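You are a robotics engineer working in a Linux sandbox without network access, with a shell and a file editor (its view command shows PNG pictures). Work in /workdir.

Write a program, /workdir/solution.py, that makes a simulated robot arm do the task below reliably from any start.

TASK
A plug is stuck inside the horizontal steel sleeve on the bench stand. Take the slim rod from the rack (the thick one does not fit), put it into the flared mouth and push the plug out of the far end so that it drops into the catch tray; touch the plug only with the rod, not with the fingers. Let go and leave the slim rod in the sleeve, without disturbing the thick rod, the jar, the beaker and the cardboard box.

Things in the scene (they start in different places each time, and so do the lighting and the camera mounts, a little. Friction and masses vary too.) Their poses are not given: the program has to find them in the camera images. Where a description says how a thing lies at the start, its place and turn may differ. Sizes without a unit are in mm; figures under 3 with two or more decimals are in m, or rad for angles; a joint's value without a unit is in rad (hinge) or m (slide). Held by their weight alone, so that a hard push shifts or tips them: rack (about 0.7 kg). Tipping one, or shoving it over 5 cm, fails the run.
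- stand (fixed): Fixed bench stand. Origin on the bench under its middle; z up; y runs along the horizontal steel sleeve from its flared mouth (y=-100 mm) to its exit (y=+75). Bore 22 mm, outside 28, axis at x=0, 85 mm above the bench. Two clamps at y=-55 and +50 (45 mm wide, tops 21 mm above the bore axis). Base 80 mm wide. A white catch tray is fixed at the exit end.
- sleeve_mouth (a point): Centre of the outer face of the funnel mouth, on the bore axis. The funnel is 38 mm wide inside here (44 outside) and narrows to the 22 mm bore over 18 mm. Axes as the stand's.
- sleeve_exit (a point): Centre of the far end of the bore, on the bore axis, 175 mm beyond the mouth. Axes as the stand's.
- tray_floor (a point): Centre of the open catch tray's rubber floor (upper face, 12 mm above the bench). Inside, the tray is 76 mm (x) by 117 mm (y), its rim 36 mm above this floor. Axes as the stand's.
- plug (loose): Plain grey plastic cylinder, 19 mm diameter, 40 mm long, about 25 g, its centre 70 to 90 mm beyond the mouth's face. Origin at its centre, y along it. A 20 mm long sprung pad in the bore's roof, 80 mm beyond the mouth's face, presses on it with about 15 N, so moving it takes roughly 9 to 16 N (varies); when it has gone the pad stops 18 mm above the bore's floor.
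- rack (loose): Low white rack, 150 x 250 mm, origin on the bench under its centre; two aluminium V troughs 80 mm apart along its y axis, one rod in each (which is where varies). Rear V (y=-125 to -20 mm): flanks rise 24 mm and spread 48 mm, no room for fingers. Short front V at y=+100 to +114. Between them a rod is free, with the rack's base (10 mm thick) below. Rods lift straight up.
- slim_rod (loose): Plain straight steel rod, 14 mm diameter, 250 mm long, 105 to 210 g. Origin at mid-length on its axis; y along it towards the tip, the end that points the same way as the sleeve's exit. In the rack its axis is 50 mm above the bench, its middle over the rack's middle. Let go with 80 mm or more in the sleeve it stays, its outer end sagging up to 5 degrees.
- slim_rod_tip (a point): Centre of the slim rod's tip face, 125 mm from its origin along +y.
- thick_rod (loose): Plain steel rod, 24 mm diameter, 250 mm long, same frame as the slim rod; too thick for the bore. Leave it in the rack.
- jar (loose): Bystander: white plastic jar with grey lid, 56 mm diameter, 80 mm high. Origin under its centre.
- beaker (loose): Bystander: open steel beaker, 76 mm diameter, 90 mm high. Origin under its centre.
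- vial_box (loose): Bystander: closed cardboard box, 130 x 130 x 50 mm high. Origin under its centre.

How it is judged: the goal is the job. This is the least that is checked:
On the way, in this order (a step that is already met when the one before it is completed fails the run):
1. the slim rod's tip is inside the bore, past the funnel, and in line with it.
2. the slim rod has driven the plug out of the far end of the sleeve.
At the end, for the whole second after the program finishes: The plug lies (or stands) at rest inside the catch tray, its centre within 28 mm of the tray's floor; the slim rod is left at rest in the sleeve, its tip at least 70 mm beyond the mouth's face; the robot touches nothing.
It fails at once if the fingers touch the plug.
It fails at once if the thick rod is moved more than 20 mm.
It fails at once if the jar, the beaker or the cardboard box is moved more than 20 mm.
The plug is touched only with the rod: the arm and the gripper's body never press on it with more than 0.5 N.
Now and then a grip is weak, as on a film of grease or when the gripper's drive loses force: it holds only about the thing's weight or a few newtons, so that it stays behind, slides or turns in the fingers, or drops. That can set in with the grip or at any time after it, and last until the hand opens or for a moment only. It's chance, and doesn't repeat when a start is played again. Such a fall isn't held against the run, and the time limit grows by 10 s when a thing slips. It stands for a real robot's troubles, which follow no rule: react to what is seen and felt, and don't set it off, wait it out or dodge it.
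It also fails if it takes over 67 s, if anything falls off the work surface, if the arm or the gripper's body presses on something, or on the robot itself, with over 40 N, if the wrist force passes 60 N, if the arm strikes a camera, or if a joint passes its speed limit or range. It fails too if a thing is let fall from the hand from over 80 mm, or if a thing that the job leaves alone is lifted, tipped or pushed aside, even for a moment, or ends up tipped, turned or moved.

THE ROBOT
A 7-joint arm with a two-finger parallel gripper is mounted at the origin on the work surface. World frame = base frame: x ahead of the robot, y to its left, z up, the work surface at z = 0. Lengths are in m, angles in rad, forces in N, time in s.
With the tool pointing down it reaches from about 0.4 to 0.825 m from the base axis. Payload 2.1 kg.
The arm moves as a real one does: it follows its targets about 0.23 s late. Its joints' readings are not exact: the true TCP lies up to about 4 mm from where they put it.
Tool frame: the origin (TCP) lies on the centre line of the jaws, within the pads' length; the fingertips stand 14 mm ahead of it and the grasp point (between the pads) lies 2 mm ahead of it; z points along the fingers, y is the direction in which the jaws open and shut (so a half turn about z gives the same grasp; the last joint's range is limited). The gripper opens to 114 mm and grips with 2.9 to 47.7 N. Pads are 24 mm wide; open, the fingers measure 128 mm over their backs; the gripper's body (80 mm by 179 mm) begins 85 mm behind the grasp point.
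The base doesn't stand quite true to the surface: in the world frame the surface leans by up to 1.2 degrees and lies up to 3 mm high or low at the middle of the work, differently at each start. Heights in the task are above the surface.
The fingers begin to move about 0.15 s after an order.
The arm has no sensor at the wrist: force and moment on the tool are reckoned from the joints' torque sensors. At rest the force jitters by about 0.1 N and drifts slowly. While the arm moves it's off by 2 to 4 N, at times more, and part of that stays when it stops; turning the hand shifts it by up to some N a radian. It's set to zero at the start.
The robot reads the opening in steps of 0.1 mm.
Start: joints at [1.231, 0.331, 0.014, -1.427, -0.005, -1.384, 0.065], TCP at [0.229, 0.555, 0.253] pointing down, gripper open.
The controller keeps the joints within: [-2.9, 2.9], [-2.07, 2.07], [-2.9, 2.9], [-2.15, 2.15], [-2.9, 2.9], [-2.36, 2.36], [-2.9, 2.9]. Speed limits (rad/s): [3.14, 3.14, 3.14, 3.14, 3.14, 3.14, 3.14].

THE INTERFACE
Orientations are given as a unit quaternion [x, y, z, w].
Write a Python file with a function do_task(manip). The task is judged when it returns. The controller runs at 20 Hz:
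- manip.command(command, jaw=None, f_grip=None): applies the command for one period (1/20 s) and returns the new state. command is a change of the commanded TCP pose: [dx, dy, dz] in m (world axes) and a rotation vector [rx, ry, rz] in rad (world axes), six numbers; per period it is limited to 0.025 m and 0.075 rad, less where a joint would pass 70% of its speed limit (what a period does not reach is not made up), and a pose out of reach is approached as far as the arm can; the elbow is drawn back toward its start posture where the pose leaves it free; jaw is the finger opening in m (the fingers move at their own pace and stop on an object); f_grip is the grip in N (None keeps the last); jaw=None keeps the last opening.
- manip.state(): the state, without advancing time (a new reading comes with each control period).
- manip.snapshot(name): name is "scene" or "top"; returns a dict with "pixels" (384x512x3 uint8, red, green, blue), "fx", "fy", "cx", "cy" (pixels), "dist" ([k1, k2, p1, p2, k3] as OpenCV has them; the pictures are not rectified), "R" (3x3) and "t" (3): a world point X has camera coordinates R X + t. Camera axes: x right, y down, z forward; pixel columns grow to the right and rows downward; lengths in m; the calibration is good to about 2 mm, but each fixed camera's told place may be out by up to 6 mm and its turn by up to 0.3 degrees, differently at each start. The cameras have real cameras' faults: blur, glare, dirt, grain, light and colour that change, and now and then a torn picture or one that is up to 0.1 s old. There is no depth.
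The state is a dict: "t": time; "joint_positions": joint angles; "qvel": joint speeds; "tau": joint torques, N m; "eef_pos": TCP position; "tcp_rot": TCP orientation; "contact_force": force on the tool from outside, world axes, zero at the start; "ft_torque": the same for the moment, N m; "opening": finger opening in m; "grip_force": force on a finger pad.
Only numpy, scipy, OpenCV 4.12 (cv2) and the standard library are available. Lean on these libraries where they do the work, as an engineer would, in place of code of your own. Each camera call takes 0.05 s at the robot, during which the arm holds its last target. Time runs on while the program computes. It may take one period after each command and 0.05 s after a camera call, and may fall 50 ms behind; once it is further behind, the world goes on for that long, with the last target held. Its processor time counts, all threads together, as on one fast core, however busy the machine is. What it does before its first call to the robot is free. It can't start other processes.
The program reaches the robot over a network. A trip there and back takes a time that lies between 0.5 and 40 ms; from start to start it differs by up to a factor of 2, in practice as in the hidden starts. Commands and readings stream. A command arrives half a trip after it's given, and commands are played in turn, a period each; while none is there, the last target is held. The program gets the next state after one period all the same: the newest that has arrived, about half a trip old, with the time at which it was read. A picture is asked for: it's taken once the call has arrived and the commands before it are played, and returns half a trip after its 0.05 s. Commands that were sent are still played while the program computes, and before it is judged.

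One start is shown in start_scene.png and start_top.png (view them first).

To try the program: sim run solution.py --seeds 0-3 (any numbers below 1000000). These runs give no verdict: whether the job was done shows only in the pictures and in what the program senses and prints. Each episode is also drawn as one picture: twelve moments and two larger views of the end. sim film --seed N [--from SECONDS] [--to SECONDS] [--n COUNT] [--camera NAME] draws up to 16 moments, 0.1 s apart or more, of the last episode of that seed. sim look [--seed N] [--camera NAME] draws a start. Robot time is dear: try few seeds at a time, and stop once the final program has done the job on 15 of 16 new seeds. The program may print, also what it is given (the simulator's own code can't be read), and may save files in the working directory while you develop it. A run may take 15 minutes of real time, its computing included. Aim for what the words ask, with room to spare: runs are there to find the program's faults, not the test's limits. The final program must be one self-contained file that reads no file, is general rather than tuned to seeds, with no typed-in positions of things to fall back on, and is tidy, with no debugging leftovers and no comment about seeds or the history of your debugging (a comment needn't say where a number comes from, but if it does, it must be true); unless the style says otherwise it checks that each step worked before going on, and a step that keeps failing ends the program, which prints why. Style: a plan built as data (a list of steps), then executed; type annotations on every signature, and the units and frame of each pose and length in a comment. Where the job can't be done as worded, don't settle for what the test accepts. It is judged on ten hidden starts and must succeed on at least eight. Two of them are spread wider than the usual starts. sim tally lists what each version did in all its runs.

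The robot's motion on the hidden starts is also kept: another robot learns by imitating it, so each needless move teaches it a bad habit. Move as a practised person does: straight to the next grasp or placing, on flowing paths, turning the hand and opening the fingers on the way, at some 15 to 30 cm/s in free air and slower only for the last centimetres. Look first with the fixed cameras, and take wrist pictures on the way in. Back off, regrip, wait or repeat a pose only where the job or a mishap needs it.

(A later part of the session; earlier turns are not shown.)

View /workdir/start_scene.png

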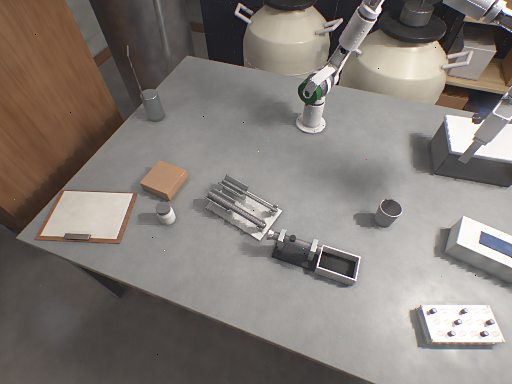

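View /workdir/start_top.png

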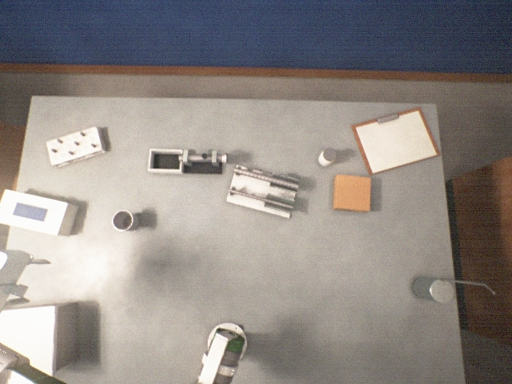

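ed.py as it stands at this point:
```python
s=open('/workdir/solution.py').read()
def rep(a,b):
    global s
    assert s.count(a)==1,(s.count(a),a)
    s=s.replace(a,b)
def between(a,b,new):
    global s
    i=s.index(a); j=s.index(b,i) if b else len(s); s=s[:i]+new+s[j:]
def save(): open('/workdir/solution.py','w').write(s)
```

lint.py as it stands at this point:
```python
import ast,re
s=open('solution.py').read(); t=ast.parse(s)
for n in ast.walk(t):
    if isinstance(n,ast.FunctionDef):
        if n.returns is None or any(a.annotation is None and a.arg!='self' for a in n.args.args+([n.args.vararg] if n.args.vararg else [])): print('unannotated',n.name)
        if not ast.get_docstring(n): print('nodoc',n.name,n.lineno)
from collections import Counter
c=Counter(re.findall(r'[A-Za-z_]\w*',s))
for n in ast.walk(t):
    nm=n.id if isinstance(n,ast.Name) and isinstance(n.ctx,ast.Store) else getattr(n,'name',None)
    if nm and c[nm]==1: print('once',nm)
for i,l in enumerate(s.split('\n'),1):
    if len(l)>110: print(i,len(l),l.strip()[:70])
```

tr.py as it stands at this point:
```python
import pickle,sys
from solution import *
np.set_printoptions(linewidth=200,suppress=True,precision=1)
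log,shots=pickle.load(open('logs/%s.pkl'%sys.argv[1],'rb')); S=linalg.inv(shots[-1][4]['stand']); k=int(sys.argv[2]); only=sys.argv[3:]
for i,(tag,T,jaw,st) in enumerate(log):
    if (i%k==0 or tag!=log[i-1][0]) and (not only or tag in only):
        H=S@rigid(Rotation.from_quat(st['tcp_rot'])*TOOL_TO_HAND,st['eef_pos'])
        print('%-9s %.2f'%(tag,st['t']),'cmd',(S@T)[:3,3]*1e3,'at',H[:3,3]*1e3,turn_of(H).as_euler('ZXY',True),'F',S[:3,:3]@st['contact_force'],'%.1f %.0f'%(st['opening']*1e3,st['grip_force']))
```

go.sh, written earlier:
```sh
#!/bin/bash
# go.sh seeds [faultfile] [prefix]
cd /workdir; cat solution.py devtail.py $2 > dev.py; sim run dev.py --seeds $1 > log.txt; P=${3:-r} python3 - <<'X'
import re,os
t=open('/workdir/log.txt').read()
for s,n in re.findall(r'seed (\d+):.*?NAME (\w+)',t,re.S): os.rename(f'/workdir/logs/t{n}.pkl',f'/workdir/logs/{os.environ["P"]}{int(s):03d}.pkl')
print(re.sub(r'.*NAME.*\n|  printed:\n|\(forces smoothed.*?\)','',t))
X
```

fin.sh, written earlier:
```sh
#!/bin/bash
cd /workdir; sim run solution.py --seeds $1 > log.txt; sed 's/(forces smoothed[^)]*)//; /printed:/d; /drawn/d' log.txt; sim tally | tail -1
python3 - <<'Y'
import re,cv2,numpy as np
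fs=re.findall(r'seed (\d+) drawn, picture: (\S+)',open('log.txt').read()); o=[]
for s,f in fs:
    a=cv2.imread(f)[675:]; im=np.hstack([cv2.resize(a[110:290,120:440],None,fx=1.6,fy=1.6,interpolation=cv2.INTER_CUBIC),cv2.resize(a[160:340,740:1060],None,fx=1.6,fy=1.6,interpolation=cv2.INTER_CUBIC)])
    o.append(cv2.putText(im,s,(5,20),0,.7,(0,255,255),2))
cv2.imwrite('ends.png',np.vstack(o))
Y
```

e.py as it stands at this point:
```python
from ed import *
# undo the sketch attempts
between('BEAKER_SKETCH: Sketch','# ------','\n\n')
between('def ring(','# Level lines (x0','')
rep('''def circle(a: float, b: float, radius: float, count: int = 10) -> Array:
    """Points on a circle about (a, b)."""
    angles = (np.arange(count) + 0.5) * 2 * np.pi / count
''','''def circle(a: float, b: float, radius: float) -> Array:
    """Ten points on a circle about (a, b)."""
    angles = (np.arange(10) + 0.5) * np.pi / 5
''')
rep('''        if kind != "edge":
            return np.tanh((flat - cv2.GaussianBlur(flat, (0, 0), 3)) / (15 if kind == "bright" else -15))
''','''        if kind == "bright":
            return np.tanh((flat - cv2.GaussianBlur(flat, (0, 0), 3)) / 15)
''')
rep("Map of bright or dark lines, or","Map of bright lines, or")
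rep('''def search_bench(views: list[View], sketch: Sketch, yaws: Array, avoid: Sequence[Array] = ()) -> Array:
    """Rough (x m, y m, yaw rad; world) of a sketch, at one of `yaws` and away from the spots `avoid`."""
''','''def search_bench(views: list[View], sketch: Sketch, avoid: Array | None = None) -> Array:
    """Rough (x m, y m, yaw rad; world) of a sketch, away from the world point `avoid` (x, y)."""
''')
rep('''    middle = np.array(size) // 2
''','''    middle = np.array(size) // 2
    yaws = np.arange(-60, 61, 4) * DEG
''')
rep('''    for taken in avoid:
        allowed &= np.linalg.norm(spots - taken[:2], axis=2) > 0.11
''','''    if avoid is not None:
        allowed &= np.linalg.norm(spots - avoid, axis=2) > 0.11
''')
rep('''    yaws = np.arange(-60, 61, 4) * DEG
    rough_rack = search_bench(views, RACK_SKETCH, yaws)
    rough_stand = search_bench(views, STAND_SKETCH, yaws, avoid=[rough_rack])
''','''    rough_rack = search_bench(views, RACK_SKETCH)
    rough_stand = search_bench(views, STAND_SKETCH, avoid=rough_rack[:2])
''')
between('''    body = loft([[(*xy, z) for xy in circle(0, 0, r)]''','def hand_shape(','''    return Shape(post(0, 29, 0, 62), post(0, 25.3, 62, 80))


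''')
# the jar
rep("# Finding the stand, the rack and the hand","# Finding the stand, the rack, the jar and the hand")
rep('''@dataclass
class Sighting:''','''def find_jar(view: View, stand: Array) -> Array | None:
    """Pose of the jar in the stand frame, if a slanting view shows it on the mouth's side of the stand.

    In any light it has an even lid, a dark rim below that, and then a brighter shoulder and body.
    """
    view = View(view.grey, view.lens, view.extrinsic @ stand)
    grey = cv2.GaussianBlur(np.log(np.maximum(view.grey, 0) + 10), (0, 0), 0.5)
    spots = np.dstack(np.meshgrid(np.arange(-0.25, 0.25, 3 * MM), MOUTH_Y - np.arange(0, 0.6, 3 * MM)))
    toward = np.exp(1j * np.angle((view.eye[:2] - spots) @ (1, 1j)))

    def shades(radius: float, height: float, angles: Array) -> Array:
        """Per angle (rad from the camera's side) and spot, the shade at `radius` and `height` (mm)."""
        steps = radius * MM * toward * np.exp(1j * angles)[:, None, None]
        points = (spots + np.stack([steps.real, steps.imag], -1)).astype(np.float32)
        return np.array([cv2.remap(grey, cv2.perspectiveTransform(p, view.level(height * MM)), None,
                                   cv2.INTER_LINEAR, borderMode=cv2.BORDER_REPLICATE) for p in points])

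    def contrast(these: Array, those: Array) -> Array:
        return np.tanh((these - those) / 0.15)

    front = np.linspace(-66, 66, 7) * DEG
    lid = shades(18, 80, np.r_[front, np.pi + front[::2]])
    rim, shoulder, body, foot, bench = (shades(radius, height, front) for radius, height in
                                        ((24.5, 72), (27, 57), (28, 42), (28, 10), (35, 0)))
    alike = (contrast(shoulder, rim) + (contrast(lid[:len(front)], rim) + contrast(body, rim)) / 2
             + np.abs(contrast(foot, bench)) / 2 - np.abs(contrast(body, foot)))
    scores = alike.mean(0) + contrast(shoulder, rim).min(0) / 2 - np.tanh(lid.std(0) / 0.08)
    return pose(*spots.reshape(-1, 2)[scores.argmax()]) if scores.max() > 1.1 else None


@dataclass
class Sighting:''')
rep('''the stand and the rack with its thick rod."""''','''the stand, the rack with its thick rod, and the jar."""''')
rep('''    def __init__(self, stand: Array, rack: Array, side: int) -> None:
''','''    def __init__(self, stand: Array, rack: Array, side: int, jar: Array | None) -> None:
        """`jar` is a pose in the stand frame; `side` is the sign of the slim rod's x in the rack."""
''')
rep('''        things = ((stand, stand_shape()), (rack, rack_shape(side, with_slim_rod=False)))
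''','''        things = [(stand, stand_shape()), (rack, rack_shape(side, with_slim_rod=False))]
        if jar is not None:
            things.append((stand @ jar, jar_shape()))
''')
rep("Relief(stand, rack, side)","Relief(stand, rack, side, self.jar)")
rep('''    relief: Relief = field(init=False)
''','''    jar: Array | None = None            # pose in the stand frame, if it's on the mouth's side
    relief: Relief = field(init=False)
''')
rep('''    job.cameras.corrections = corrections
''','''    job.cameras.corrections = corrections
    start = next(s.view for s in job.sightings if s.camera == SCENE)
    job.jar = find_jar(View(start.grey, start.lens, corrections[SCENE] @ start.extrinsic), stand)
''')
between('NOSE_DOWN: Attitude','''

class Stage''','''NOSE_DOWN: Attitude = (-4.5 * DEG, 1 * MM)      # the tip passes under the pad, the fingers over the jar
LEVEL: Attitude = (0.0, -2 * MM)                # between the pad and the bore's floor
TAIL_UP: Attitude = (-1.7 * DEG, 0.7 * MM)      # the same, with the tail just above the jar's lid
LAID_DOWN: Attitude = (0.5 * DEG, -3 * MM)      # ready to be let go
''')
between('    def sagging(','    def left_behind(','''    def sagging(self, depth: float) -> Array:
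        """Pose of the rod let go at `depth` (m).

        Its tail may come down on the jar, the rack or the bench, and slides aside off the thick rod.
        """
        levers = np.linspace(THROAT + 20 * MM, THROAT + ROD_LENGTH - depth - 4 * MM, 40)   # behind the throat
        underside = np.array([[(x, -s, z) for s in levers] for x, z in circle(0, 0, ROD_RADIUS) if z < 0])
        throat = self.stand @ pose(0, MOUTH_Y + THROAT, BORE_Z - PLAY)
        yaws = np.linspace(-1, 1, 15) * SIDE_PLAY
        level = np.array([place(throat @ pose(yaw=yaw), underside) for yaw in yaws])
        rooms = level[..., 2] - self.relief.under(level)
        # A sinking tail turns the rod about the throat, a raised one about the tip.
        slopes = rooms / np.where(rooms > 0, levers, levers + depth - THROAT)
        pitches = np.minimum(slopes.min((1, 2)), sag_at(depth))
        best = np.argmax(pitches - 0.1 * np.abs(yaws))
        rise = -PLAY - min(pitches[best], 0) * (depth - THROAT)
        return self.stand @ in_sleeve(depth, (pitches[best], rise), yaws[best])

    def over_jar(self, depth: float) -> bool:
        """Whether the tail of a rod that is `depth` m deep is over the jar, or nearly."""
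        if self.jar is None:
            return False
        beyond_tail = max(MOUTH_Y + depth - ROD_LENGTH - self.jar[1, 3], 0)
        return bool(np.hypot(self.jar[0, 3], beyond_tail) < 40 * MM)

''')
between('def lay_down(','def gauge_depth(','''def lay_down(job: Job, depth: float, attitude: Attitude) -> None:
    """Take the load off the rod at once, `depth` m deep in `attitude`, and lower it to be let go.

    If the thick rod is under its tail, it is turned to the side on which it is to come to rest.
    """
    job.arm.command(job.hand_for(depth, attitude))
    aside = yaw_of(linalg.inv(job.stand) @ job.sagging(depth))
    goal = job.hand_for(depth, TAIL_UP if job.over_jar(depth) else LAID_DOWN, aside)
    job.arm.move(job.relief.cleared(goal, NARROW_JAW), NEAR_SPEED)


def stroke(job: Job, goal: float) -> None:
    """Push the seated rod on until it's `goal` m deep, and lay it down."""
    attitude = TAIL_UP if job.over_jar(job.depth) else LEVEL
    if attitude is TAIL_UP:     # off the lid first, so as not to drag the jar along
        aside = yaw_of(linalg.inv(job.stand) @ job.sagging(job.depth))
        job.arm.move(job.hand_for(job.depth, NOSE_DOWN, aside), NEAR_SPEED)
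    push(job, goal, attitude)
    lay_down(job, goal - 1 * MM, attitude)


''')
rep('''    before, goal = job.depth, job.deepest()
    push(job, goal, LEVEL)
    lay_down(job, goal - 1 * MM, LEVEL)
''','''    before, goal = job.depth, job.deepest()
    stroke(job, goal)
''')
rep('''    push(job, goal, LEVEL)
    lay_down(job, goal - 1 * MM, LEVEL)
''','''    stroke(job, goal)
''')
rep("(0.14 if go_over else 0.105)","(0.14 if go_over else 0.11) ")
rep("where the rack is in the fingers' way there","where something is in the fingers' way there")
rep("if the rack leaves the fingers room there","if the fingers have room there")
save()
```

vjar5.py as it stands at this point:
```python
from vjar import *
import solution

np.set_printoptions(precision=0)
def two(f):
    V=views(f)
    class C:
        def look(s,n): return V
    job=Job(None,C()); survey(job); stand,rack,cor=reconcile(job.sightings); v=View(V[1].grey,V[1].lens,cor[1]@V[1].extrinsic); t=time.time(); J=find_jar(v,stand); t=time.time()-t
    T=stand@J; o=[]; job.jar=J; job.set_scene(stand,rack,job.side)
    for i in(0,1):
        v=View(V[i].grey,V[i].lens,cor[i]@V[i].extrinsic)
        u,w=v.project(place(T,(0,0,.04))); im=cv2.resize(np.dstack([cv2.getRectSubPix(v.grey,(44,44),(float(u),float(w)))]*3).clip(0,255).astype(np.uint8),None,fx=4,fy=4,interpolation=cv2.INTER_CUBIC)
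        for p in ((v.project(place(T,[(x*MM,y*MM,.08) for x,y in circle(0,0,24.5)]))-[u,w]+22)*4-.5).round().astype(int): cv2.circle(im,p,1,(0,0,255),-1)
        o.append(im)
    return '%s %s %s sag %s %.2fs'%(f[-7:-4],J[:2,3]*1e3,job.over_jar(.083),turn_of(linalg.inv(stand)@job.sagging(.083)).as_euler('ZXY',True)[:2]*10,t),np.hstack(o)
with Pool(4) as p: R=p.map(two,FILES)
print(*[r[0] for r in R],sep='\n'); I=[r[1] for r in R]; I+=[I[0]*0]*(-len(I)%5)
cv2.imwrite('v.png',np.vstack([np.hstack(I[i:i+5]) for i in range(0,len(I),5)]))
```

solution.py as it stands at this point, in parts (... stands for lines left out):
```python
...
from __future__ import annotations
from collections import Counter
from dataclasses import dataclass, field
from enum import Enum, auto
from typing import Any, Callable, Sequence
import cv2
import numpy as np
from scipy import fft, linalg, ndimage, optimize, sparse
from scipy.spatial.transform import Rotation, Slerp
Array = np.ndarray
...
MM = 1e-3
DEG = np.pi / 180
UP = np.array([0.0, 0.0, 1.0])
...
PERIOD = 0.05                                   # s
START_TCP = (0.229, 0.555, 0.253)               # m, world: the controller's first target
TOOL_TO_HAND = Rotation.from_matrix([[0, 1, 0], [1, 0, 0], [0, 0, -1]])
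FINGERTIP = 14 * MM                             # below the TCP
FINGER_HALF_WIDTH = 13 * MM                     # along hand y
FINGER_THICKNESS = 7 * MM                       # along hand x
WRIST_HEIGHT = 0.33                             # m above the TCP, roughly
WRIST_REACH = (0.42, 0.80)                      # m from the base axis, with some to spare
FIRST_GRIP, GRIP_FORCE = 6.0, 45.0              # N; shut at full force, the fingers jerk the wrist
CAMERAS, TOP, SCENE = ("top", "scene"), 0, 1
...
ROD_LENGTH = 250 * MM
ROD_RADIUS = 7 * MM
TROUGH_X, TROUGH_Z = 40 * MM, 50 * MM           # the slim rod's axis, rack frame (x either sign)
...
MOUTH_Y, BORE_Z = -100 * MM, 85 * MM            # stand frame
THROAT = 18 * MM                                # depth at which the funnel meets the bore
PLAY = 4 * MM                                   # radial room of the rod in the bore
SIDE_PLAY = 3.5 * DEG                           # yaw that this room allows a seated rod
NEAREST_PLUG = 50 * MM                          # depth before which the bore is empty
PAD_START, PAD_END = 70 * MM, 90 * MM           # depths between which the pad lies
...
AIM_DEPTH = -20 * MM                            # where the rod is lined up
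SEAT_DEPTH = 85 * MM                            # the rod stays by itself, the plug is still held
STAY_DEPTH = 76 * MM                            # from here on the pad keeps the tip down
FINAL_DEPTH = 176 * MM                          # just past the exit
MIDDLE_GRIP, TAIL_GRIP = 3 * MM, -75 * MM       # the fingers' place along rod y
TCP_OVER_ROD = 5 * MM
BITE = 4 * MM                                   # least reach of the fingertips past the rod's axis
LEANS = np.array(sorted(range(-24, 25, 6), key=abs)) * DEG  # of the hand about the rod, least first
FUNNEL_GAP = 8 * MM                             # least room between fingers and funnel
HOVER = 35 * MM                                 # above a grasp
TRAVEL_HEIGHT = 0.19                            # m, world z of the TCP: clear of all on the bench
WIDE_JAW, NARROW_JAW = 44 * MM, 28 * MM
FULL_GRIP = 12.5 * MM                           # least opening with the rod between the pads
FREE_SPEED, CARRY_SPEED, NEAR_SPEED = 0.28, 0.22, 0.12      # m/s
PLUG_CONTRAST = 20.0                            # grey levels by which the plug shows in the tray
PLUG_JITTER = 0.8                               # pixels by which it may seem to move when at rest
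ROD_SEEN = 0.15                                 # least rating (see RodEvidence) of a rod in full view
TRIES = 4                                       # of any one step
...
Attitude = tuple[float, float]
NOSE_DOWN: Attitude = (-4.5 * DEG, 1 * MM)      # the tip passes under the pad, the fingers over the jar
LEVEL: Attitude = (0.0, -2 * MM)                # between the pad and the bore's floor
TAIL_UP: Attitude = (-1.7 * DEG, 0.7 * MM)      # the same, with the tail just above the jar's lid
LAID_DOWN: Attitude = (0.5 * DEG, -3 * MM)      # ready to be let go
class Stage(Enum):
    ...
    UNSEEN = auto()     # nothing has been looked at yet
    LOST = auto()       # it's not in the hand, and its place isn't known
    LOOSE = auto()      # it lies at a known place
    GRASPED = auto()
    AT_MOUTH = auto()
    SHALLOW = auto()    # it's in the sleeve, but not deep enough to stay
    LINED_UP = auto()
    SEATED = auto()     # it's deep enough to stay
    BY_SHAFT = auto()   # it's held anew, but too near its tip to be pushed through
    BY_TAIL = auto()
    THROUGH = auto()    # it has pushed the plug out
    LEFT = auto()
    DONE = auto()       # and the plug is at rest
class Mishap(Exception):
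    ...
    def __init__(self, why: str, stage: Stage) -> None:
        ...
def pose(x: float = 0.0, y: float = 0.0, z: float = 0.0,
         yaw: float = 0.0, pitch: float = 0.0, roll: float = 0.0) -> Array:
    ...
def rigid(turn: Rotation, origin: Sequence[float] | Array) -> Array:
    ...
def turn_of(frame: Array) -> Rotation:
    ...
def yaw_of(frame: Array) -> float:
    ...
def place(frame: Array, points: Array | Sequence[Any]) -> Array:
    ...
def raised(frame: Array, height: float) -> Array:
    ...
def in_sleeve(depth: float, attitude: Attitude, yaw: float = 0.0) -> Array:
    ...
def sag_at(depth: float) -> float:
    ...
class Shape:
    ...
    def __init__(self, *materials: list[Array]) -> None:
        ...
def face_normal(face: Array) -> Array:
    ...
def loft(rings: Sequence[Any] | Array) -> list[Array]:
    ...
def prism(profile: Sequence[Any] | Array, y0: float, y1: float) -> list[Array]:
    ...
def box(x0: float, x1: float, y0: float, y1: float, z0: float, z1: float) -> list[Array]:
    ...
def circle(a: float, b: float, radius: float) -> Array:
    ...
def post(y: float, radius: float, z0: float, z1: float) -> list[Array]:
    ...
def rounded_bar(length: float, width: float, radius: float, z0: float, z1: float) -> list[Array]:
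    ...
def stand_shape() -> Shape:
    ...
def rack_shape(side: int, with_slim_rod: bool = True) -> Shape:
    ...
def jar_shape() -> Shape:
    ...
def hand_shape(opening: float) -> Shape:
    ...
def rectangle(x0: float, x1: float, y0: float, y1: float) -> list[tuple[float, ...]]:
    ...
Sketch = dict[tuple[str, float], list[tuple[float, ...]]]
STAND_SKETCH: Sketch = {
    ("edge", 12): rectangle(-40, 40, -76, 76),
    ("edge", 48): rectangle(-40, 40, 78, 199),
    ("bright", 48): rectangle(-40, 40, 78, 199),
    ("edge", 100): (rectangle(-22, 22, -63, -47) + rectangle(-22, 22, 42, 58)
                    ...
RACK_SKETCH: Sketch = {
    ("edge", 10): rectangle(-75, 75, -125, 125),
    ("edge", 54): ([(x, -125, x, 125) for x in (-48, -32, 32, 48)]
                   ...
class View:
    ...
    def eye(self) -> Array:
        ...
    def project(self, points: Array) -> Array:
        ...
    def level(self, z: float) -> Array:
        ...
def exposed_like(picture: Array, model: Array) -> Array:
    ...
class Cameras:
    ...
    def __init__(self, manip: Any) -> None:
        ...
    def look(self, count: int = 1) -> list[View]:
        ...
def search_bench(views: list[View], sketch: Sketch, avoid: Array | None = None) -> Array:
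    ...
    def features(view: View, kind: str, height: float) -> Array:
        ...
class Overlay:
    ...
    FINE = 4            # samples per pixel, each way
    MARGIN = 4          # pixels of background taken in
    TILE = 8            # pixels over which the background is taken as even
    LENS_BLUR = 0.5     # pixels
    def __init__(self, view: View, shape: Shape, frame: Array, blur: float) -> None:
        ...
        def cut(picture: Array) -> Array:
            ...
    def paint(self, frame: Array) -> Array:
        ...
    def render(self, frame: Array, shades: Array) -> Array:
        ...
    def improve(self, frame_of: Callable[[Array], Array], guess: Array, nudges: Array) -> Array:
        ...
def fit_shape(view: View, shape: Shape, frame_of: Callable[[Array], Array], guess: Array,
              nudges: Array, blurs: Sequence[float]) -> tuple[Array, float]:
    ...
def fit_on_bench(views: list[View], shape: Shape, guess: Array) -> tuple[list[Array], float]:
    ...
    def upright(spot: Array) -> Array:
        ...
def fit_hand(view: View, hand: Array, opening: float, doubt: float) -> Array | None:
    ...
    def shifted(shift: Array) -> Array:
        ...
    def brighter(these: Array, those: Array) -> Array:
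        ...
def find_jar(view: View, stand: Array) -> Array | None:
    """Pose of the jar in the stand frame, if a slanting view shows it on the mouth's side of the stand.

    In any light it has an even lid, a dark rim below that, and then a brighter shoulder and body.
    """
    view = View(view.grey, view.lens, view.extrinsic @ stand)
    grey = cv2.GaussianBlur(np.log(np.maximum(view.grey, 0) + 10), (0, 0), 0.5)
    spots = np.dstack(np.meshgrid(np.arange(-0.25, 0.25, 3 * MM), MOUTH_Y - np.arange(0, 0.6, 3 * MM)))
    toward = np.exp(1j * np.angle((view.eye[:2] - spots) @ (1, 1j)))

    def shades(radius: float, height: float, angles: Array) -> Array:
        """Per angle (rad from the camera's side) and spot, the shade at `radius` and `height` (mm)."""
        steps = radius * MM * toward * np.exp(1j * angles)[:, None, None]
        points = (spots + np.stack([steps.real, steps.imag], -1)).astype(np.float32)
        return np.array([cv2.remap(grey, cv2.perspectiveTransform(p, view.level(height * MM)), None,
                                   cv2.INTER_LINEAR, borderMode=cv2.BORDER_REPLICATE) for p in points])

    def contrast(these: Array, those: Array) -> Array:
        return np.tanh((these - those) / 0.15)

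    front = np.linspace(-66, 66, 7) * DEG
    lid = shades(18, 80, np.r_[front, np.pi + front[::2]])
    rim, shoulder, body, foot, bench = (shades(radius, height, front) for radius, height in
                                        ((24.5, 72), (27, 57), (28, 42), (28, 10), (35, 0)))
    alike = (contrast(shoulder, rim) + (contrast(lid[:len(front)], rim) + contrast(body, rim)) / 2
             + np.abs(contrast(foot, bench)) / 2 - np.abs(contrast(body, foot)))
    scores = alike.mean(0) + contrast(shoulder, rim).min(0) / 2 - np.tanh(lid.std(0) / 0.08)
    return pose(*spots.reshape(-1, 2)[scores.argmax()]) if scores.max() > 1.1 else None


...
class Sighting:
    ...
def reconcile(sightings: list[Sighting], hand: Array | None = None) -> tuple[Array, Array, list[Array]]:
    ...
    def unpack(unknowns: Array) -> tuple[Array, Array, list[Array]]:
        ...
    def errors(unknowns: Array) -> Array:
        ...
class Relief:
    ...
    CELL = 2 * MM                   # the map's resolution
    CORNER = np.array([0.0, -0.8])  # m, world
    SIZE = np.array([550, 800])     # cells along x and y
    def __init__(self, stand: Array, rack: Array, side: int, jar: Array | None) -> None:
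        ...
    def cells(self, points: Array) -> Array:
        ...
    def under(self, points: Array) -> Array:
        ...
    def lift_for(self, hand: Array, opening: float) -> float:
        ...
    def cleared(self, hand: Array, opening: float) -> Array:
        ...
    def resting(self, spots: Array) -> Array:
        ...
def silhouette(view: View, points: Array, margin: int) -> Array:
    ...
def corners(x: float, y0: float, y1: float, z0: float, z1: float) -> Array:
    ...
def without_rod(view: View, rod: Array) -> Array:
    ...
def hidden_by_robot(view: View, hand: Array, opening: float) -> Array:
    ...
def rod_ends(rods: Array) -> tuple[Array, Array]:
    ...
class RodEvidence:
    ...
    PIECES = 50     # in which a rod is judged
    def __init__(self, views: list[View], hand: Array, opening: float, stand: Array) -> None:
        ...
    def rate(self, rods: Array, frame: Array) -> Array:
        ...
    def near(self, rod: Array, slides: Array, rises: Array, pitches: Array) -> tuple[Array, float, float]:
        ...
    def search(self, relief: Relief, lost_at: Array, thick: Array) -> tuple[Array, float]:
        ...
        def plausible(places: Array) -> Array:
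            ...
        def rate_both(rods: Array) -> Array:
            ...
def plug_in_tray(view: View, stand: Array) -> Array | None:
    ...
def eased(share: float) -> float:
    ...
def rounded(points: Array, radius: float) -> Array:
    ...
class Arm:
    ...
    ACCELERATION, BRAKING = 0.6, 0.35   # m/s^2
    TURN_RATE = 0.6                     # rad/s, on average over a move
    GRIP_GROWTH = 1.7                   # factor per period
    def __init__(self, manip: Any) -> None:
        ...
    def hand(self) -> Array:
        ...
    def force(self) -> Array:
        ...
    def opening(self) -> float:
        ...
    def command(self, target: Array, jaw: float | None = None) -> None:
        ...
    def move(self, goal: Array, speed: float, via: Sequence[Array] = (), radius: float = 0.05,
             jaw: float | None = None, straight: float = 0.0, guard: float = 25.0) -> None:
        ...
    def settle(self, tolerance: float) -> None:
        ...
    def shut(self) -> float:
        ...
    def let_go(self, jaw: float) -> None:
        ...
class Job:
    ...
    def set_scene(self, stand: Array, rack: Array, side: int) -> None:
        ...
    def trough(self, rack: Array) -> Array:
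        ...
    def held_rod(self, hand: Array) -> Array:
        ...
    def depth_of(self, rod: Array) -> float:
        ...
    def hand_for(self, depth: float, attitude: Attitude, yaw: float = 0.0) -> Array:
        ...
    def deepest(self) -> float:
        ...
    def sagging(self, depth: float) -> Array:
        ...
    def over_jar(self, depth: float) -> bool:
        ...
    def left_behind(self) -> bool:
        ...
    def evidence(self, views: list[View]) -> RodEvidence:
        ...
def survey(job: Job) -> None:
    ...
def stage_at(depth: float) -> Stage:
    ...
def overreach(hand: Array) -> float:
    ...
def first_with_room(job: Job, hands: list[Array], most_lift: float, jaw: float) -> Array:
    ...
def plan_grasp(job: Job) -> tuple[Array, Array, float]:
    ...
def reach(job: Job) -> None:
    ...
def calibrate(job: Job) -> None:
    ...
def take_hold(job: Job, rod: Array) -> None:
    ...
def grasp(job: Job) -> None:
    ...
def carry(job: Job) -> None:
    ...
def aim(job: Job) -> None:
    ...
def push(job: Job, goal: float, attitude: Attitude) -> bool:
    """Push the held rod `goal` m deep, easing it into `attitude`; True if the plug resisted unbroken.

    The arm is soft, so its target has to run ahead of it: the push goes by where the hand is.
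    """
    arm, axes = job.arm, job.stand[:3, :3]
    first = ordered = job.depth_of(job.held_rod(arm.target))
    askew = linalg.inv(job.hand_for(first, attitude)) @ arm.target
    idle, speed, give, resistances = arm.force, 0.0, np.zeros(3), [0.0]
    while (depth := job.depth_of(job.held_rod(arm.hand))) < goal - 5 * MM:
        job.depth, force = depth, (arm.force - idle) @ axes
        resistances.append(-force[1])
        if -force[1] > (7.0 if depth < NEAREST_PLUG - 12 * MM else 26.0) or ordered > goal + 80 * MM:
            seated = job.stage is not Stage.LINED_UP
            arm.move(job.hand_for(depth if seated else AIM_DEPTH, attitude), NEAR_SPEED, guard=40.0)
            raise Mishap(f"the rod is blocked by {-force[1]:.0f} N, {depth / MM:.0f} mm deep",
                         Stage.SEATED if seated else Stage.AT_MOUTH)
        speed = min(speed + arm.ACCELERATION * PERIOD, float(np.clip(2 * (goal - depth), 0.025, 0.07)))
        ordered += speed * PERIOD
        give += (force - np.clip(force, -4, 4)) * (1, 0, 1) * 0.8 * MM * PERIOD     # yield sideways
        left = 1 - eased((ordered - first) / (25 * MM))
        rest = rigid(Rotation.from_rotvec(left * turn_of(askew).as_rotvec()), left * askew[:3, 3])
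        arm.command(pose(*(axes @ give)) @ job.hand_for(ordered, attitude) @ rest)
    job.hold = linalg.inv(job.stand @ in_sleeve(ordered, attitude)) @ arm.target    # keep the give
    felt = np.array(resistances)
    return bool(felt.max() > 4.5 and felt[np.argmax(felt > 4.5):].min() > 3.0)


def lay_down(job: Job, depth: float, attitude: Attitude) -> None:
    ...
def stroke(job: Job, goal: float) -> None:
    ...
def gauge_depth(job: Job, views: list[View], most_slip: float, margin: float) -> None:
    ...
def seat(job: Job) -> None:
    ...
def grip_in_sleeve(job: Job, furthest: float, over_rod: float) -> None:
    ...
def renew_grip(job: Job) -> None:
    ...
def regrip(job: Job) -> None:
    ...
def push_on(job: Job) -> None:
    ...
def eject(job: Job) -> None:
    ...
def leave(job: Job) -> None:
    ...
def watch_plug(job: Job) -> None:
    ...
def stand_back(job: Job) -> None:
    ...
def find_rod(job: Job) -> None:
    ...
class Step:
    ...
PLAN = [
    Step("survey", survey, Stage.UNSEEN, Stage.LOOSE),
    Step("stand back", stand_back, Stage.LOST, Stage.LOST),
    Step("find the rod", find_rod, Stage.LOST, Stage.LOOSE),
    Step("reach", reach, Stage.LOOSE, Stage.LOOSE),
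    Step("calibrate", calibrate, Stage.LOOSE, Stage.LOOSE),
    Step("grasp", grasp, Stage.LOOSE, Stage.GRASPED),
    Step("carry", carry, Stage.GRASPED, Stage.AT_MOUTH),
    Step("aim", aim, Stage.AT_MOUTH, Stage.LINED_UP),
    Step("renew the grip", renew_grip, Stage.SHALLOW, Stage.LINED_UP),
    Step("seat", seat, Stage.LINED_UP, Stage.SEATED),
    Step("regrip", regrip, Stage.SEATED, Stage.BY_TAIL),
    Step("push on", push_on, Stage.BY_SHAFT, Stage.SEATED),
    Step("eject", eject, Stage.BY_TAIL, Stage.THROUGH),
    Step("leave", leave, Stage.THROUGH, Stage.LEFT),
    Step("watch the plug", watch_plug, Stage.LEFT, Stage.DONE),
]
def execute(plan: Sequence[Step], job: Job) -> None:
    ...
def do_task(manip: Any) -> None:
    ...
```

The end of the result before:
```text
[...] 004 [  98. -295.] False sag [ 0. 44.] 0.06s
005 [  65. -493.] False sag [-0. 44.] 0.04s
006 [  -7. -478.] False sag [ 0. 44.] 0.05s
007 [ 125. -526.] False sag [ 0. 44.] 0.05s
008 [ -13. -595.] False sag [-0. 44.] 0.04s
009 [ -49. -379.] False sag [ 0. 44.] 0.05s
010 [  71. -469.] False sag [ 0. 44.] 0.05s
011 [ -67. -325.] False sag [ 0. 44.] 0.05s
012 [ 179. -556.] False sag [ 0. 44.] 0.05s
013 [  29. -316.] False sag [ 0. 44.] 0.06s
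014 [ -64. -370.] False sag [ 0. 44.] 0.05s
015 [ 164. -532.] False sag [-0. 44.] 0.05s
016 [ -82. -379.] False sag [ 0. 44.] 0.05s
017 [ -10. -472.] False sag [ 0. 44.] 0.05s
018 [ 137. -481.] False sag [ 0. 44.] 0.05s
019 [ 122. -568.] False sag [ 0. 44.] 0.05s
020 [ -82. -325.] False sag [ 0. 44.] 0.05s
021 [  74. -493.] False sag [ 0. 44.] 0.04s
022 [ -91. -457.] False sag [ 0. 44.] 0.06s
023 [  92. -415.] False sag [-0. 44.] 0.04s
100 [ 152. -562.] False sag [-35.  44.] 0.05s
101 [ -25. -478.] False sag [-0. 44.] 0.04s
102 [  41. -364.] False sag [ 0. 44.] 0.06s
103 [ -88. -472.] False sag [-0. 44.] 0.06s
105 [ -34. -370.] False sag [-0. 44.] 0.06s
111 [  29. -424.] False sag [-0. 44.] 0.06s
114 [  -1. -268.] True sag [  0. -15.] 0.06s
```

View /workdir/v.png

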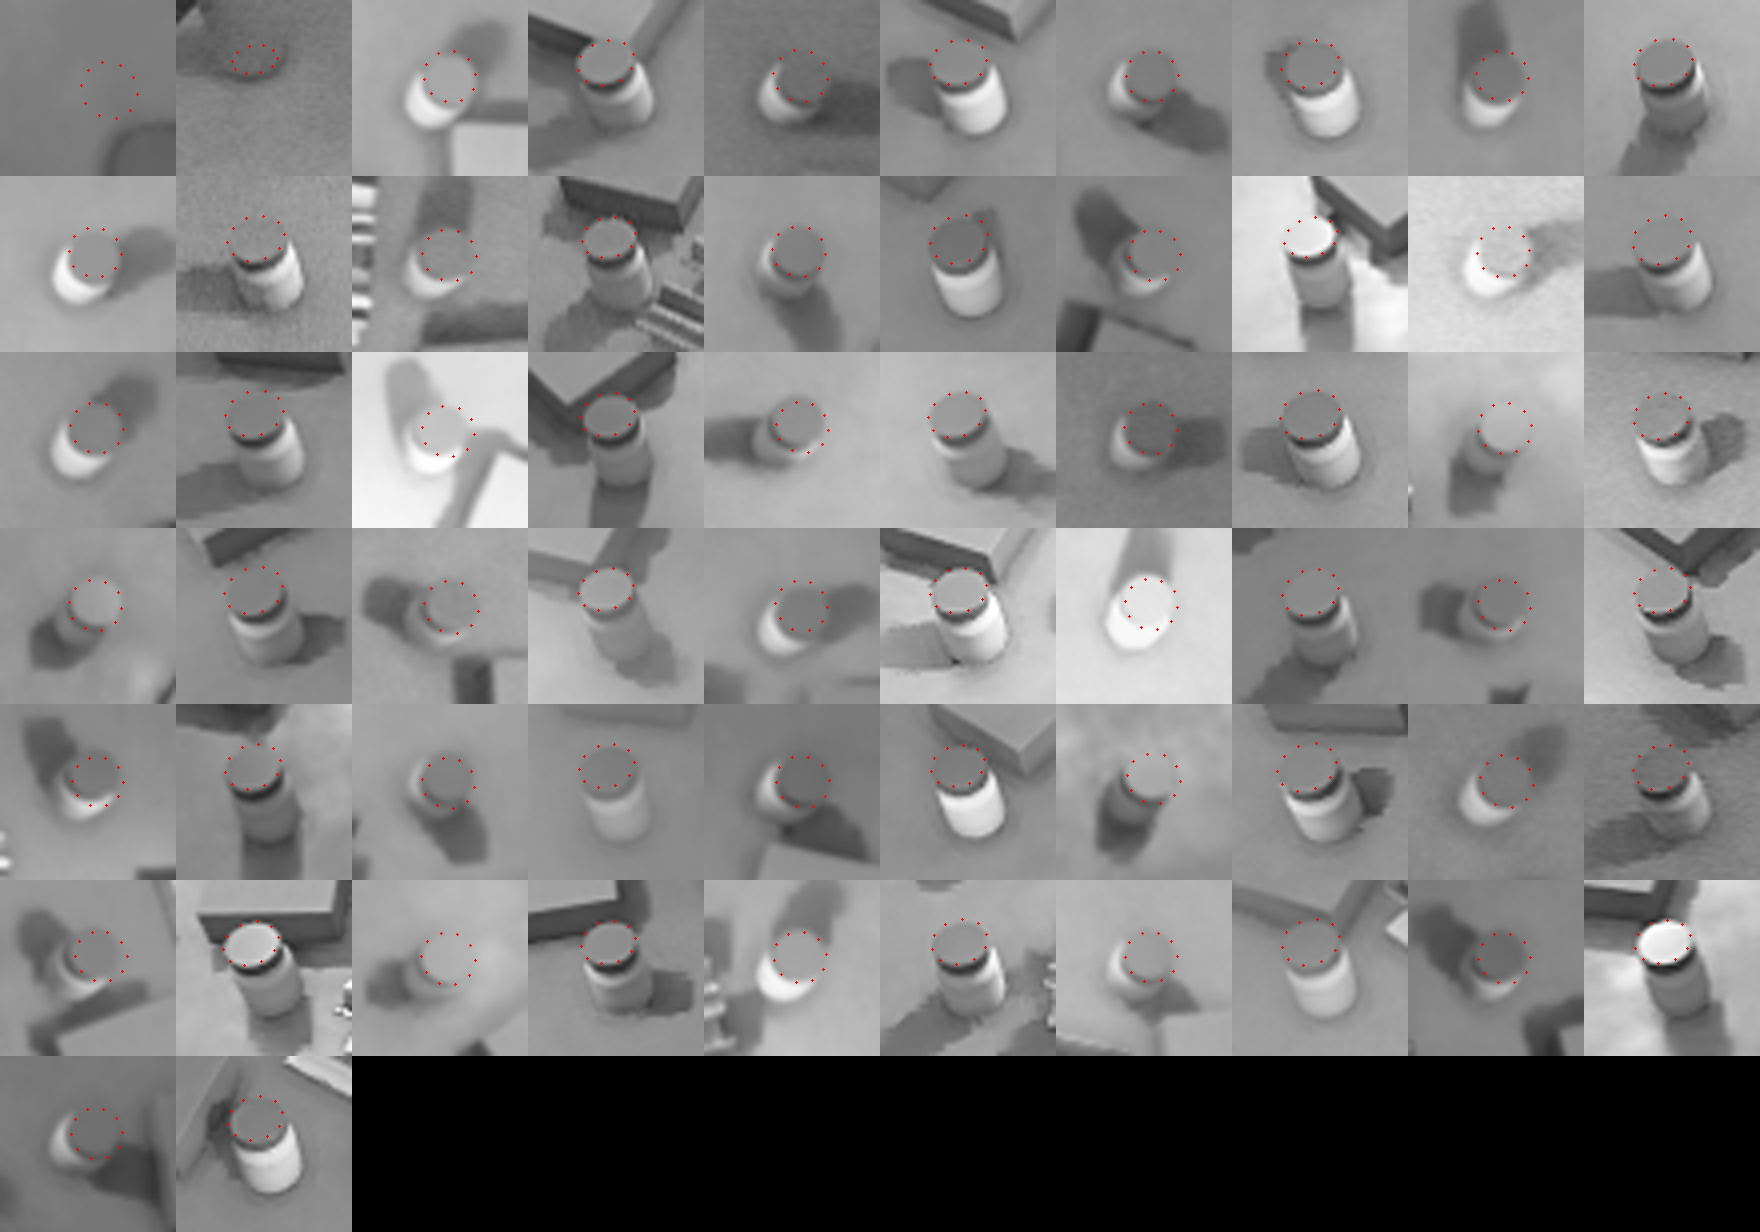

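```bash
cd /workdir && export OMP_NUM_THREADS=1 OPENBLAS_NUM_THREADS=1; cat > e.py <<'X'
from ed import *
rep("def find_jar(view: View, stand: Array) ->","def find_jar(view: View, stand: Array, rack: Array) ->")
rep('''    return pose(*spots.reshape(-1, 2)[scores.argmax()]) if scores.max() > 1.1 else None
''','''    in_rack = place(linalg.inv(rack) @ stand, np.dstack([spots, np.zeros_like(scores)]))[..., :2]
    scores[(np.abs(in_rack) < (0.09, 0.14)).all(2)] = 0
    best = np.argmax(scores - 0.6 * np.linalg.norm(spots, axis=2))      # the nearer, the more it matters
    return pose(*spots.reshape(-1, 2)[best]) if scores.flat[best] > 1.15 else None
''')
rep("start.extrinsic), stand)","start.extrinsic), stand, rack)")
save()
X
python3 e.py; python3 lint.py | grep -v nodoc; sed -i 's/find_jar(v,stand)/find_jar(v,stand,rack)/' vjar5.py; python3 vjar5.py | cut -c1-24 | paste - - - -; ./go.sh 114; sim tally | tail -2; python3 tr.py r114 3 seat regrip eject | cut -c1-140
```

```text
once do_task
once annotations
once numpy
000 [-250. -688.] False 	001 [ -13. -556.] False 	002 [  26. -439.] False 	003 [ -22. -343.] False 
004 [  98. -295.] False 	005 [  65. -493.] False 	006 [  -7. -478.] False 	007 [ 125. -526.] False 
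008 [ -13. -595.] False 	009 [ -49. -379.] False 	010 [  71. -469.] False 	011 [ -67. -325.] False 
012 [ 179. -556.] False 	013 [  29. -316.] False 	014 [ -64. -370.] False 	015 [ 164. -532.] False 
016 [ -82. -379.] False 	017 [ -10. -472.] False 	018 [ 137. -481.] False 	019 [ 122. -568.] False 
020 [ -82. -325.] False 	021 [  74. -493.] False 	022 [ -91. -457.] False 	023 [  92. -415.] False 
100 [ 152. -562.] False 	101 [ -25. -478.] False 	102 [  41. -364.] False 	103 [ -88. -472.] False 
105 [ -34. -370.] False 	111 [  29. -424.] False 	114 [  -1. -268.] True s	
seed 114: ran (16.77 s, 0.7 s of it while the program computed)
  peaks : {'wrist_N': 5.64, 'joint_speed': 0.29}
    done
seed 114 drawn, picture: /workdir/pics/film_84_114.png
1 run

version 32, dev.py: 1 runs, on seeds 114; peak wrist force 6 N, highest fall 24 mm, largest shift of a thing to be left alone 0 mm
The program as it stands hasn't run.
seat      8.31 cmd [   0.  -241.1  103.5] at [  -0.  -241.5  105.1] [-0.2 -4.5 -0. ] F [-0.7  3.5 -3. ] 13.1 45
seat      8.46 cmd [   0.  -233.1  102.9] at [  -0.6 -240.7  103.2] [-0.2 -4.5  0. ] F [-0.8  2.6 -2.1] 13.1 45
seat      8.61 cmd [  -0.  -222.6  102.1] at [  -2.1 -235.    99.5] [-0.3 -4.4  0.3] F [-0.7  1.7 -2. ] 13.1 45
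seat      8.76 cmd [   0.  -212.1  101.3] at [  -1.2 -224.8   99.8] [-0.2 -4.4  0.2] F [-0.2  2.4 -2.3] 13.1 45
seat      8.91 cmd [   0.  -201.6  100.4] at [  -0.6 -214.   100.2] [-0.1 -4.5  0.1] F [-0.5  1.5 -2.2] 13.1 45
seat      9.06 cmd [  -0.  -191.2   99.6] at [  -0.3 -203.4   99.9] [-0.1 -4.5  0. ] F [-1.1  1.3 -2.5] 13.1 45
seat      9.21 cmd [   0.  -180.7   98.8] at [  -0.3 -192.9   99.3] [-0.1 -4.5 -0. ] F [-1.   2.3 -2.5] 13.1 45
seat      9.36 cmd [  -0.  -170.2   98. ] at [  -0.3 -182.5   98.5] [-0.1 -4.5 -0. ] F [-0.2  3.1 -1.1] 13.1 45
seat      9.51 cmd [   0.  -159.7   97.1] at [  -0.3 -172.1   97.7] [-0.1 -4.5 -0. ] F [-1.1  2.4 -3.3] 13.1 45
seat      9.66 cmd [   0.  -149.5   96.3] at [  -0.3 -161.6   96.9] [-0.1 -4.5 -0. ] F [-0.8  1.6 -1.8] 13.1 45
seat      9.81 cmd [   0.  -141.7   95.7] at [  -0.5 -160.    97.9] [-0.3 -5.3 -0.3] F [ 0.  -0.7 -1.8] 13.1 45
seat      9.96 cmd [   0.  -134.5   95.1] at [  -2.  -154.2   97.5] [-0.7 -5.3 -0.2] F [ 0.1 -3.3 -1.4] 13.1 45
seat      10.11 cmd [   0.  -129.    94.7] at [  -1.9 -146.5   96.8] [-0.7 -5.2 -0.2] F [-0.1 -3.  -0.8] 13.1 45
seat      10.26 cmd [  -0.  -125.3   94.4] at [  -1.9 -140.5   96.1] [-0.7 -5.2 -0.2] F [-0.5 -3.9 -2.3] 13.1 45
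seat      10.41 cmd [  -0.  -138.5   94.9] at [  -1.4 -136.    95.5] [-0.5 -5.  -0.2] F [-1.8 -3.4 -3. ] 13.1 45
seat      10.66 cmd [   0.  -138.8   92.4] at [   1.8 -130.6   93.1] [ 0.5 -2.4 -0.2] F [-2.   2.1 -3.2] 13.1 45
regrip    10.71 cmd [   0.  -138.8   92.4] at [   0.1 -135.    92.7] [ 0.1 -2.3 -0.1] F [-2.3 -0.2 -2.3] 13.1 45
regrip    10.81 cmd [   0.  -138.8   92.4] at [  -0.7 -137.4   92.3] [-0.3 -1.9 -0. ] F [-1.9  2.5 -2.7] 13.1 45
regrip    10.96 cmd [   0.  -138.8   92.4] at [   0.4 -138.8   92.9] [-0.  -1.8 -0.2] F [-0.7  2.7 -1.4] 25.7 0
regrip    11.11 cmd [   0.  -144.9   91.8] at [   0.2 -139.4   92.3] [-0.1 -1.7 -0.1] F [-0.4  1.8 -0.9] 27.9 0
regrip    11.26 cmd [   0.  -162.7   90.5] at [   0.2 -143.4   91.4] [ 0.1 -1.6  0.1] F [0.3 4.7 0.4] 28.0 0
regrip    11.41 cmd [   0.  -183.6   90.5] at [  -1.  -159.8   90.4] [ 0.1 -1.5  0.2] F [-1.4  2.3 -1.3] 28.0 0
regrip    11.56 cmd [   0.  -198.9   90.9] at [  -1.1 -181.2   90.2] [-0.2 -1.6  0.1] F [ 0.4  2.6 -1. ] 28.0 0
regrip    11.71 cmd [  -0.  -207.2   91.1] at [  -0.2 -197.5   90.4] [-0.3 -1.6 -0.2] F [-0.8  0.9  0. ] 28.0 0
regrip    11.86 cmd [   0.  -208.7   91.2] at [  -0.3 -205.4   90.6] [-0.2 -1.5 -0.1] F [-1.2  0.9  0.8] 28.0 0
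regrip    12.01 cmd [   0.  -208.7   91.2] at [  -0.1 -207.8   90.7] [-0.1 -1.5 -0.1] F [-0.3  1.3 -0. ] 19.7 0
eject     12.16 cmd [   0.  -208.7   91.2] at [  -0.9 -208.    90.7] [ 0.  -1.4  0.1] F [-0.7  2.4 -1. ] 13.6 10
eject     12.31 cmd [   0.  -208.4   97.1] at [  -2.3 -208.4   90.8] [-0.1 -1.5  0.4] F [-1.3  3.4 -0.5] 13.8 6
eject     12.46 cmd [  -0.  -208.1  100.9] at [  -0.3 -208.8   94. ] [-0.  -2.8  0.2] F [-2.3  1.  -2.5] 13.1 45
eject     12.61 cmd [  -0.  -200.3   99.2] at [  -0.  -207.1   98. ] [-0.1 -3.8  0.1] F [-2.5  2.3 -2.6] 13.1 45
eject     12.76 cmd [   0.  -190.3   94.9] at [  -0.6 -201.5   97.9] [-0.1 -3.6  0. ] F [-1.9  1.4 -0.5] 13.1 45
eject     12.91 cmd [   0.  -179.9   93.6] at [  -0.4 -192.1   95. ] [-0.1 -2.6  0. ] F [-1.6  2.  -0.1] 13.1 45
eject     13.06 cmd [   0.  -169.4   93.3] at [  -1.1 -182.8   93.6] [-0.2 -2.   0.1] F [-0.9  0.8 -3. ] 13.1 45
eject     13.21 cmd [   0. -159.   93.] at [  -0.8 -171.9   93. ] [-0.2 -1.8  0. ] F [-2.   2.8 -2.8] 13.1 45
eject     13.36 cmd [  -0.  -148.5   92.7] at [  -0.6 -161.1   92.7] [-0.1 -1.7  0. ] F [-1.5  1.3 -1.2] 13.1 45
eject     13.51 cmd [  -0.  -138.1   92.4] at [  -0.4 -150.3   92.3] [-0.1 -1.7  0. ] F [-2.   2.  -1.7] 13.1 45
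eject     13.66 cmd [   0.  -130.1   92.1] at [  -0.4 -140.    92. ] [-0.1 -1.7 -0. ] F [-2.   3.1 -1.1] 13.1 45
eject     13.81 cmd [   0.  -125.2   92. ] at [  -0.3 -132.    91.8] [-0.1 -1.7  0. ] F [-1.2  2.2 -1.9] 13.1 45
eject     13.96 cmd [   0.  -121.5   91.9] at [  -0.4 -126.7   91.6] [-0.1 -1.7  0. ] F [-0.   2.1 -2.2] 13.1 45
eject     14.11 cmd [  -0.  -124.9   89.7] at [  -0.2 -124.    91.5] [-0.  -1.7 -0. ] F [-0.8  1.1 -1.9] 13.1 45
```

```bash
cd /workdir && export OMP_NUM_THREADS=1 OPENBLAS_NUM_THREADS=1; cat > e.py <<'X'
from ed import *
rep("np.arange(-0.25, 0.25, 3 * MM), MOUTH_Y - np.arange(0, 0.6, 3 * MM)","np.arange(-0.2, 0.2, 3 * MM), MOUTH_Y - np.arange(0, 0.52, 3 * MM)")
rep("< goal - 5 * MM:\n","< goal - 7 * MM:      # it runs on a little\n")
save()
X
python3 e.py; python3 lint.py | grep -v nodoc; python3 vjar5.py | cut -c1-24 | paste - - - - | head -3; md5sum solution.py; ./fin.sh 116-119
```

View /workdir/ends.png

```text
once do_task
once annotations
once numpy
000 [  40. -328.] False 	001 [ -14. -556.] False 	002 [  25. -442.] False 	003 [ -23. -343.] False 
004 [ 100. -292.] False 	005 [  64. -493.] False 	006 [  -8. -478.] False 	007 [ 127. -526.] False 
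008 [ -14. -595.] False 	009 [ -47. -379.] False 	010 [  73. -469.] False 	011 [ -68. -322.] False 
74f7c6f1caa3fea6d954b590af9fd5ae  solution.py
seed 116: ran (16.87 s, 0.9 s of it while the program computed)
  peaks : {'wrist_N': 8.34, 'joint_speed': 0.28}
    done
seed 117: ran (17.9 s, 0.83 s of it while the program computed)
  peaks : {'wrist_N': 6.36, 'joint_speed': 0.32}
    done
seed 118: ran (18.57 s, 0.78 s of it while the program computed)
  peaks : {'wrist_N': 9.29, 'joint_speed': 0.24}
    eject: the rod has left the fingers
    done
seed 119: ran (16.27 s, 0.7 s of it while the program computed)
  peaks : {'wrist_N': 6.15, 'joint_speed': 0.27}
    done
4 run
version 33, solution.py as it stands: 4 runs, on seeds 116-119; peak wrist force 9 N, highest fall 33 mm, largest shift of a thing to be left alone 8 mm
```

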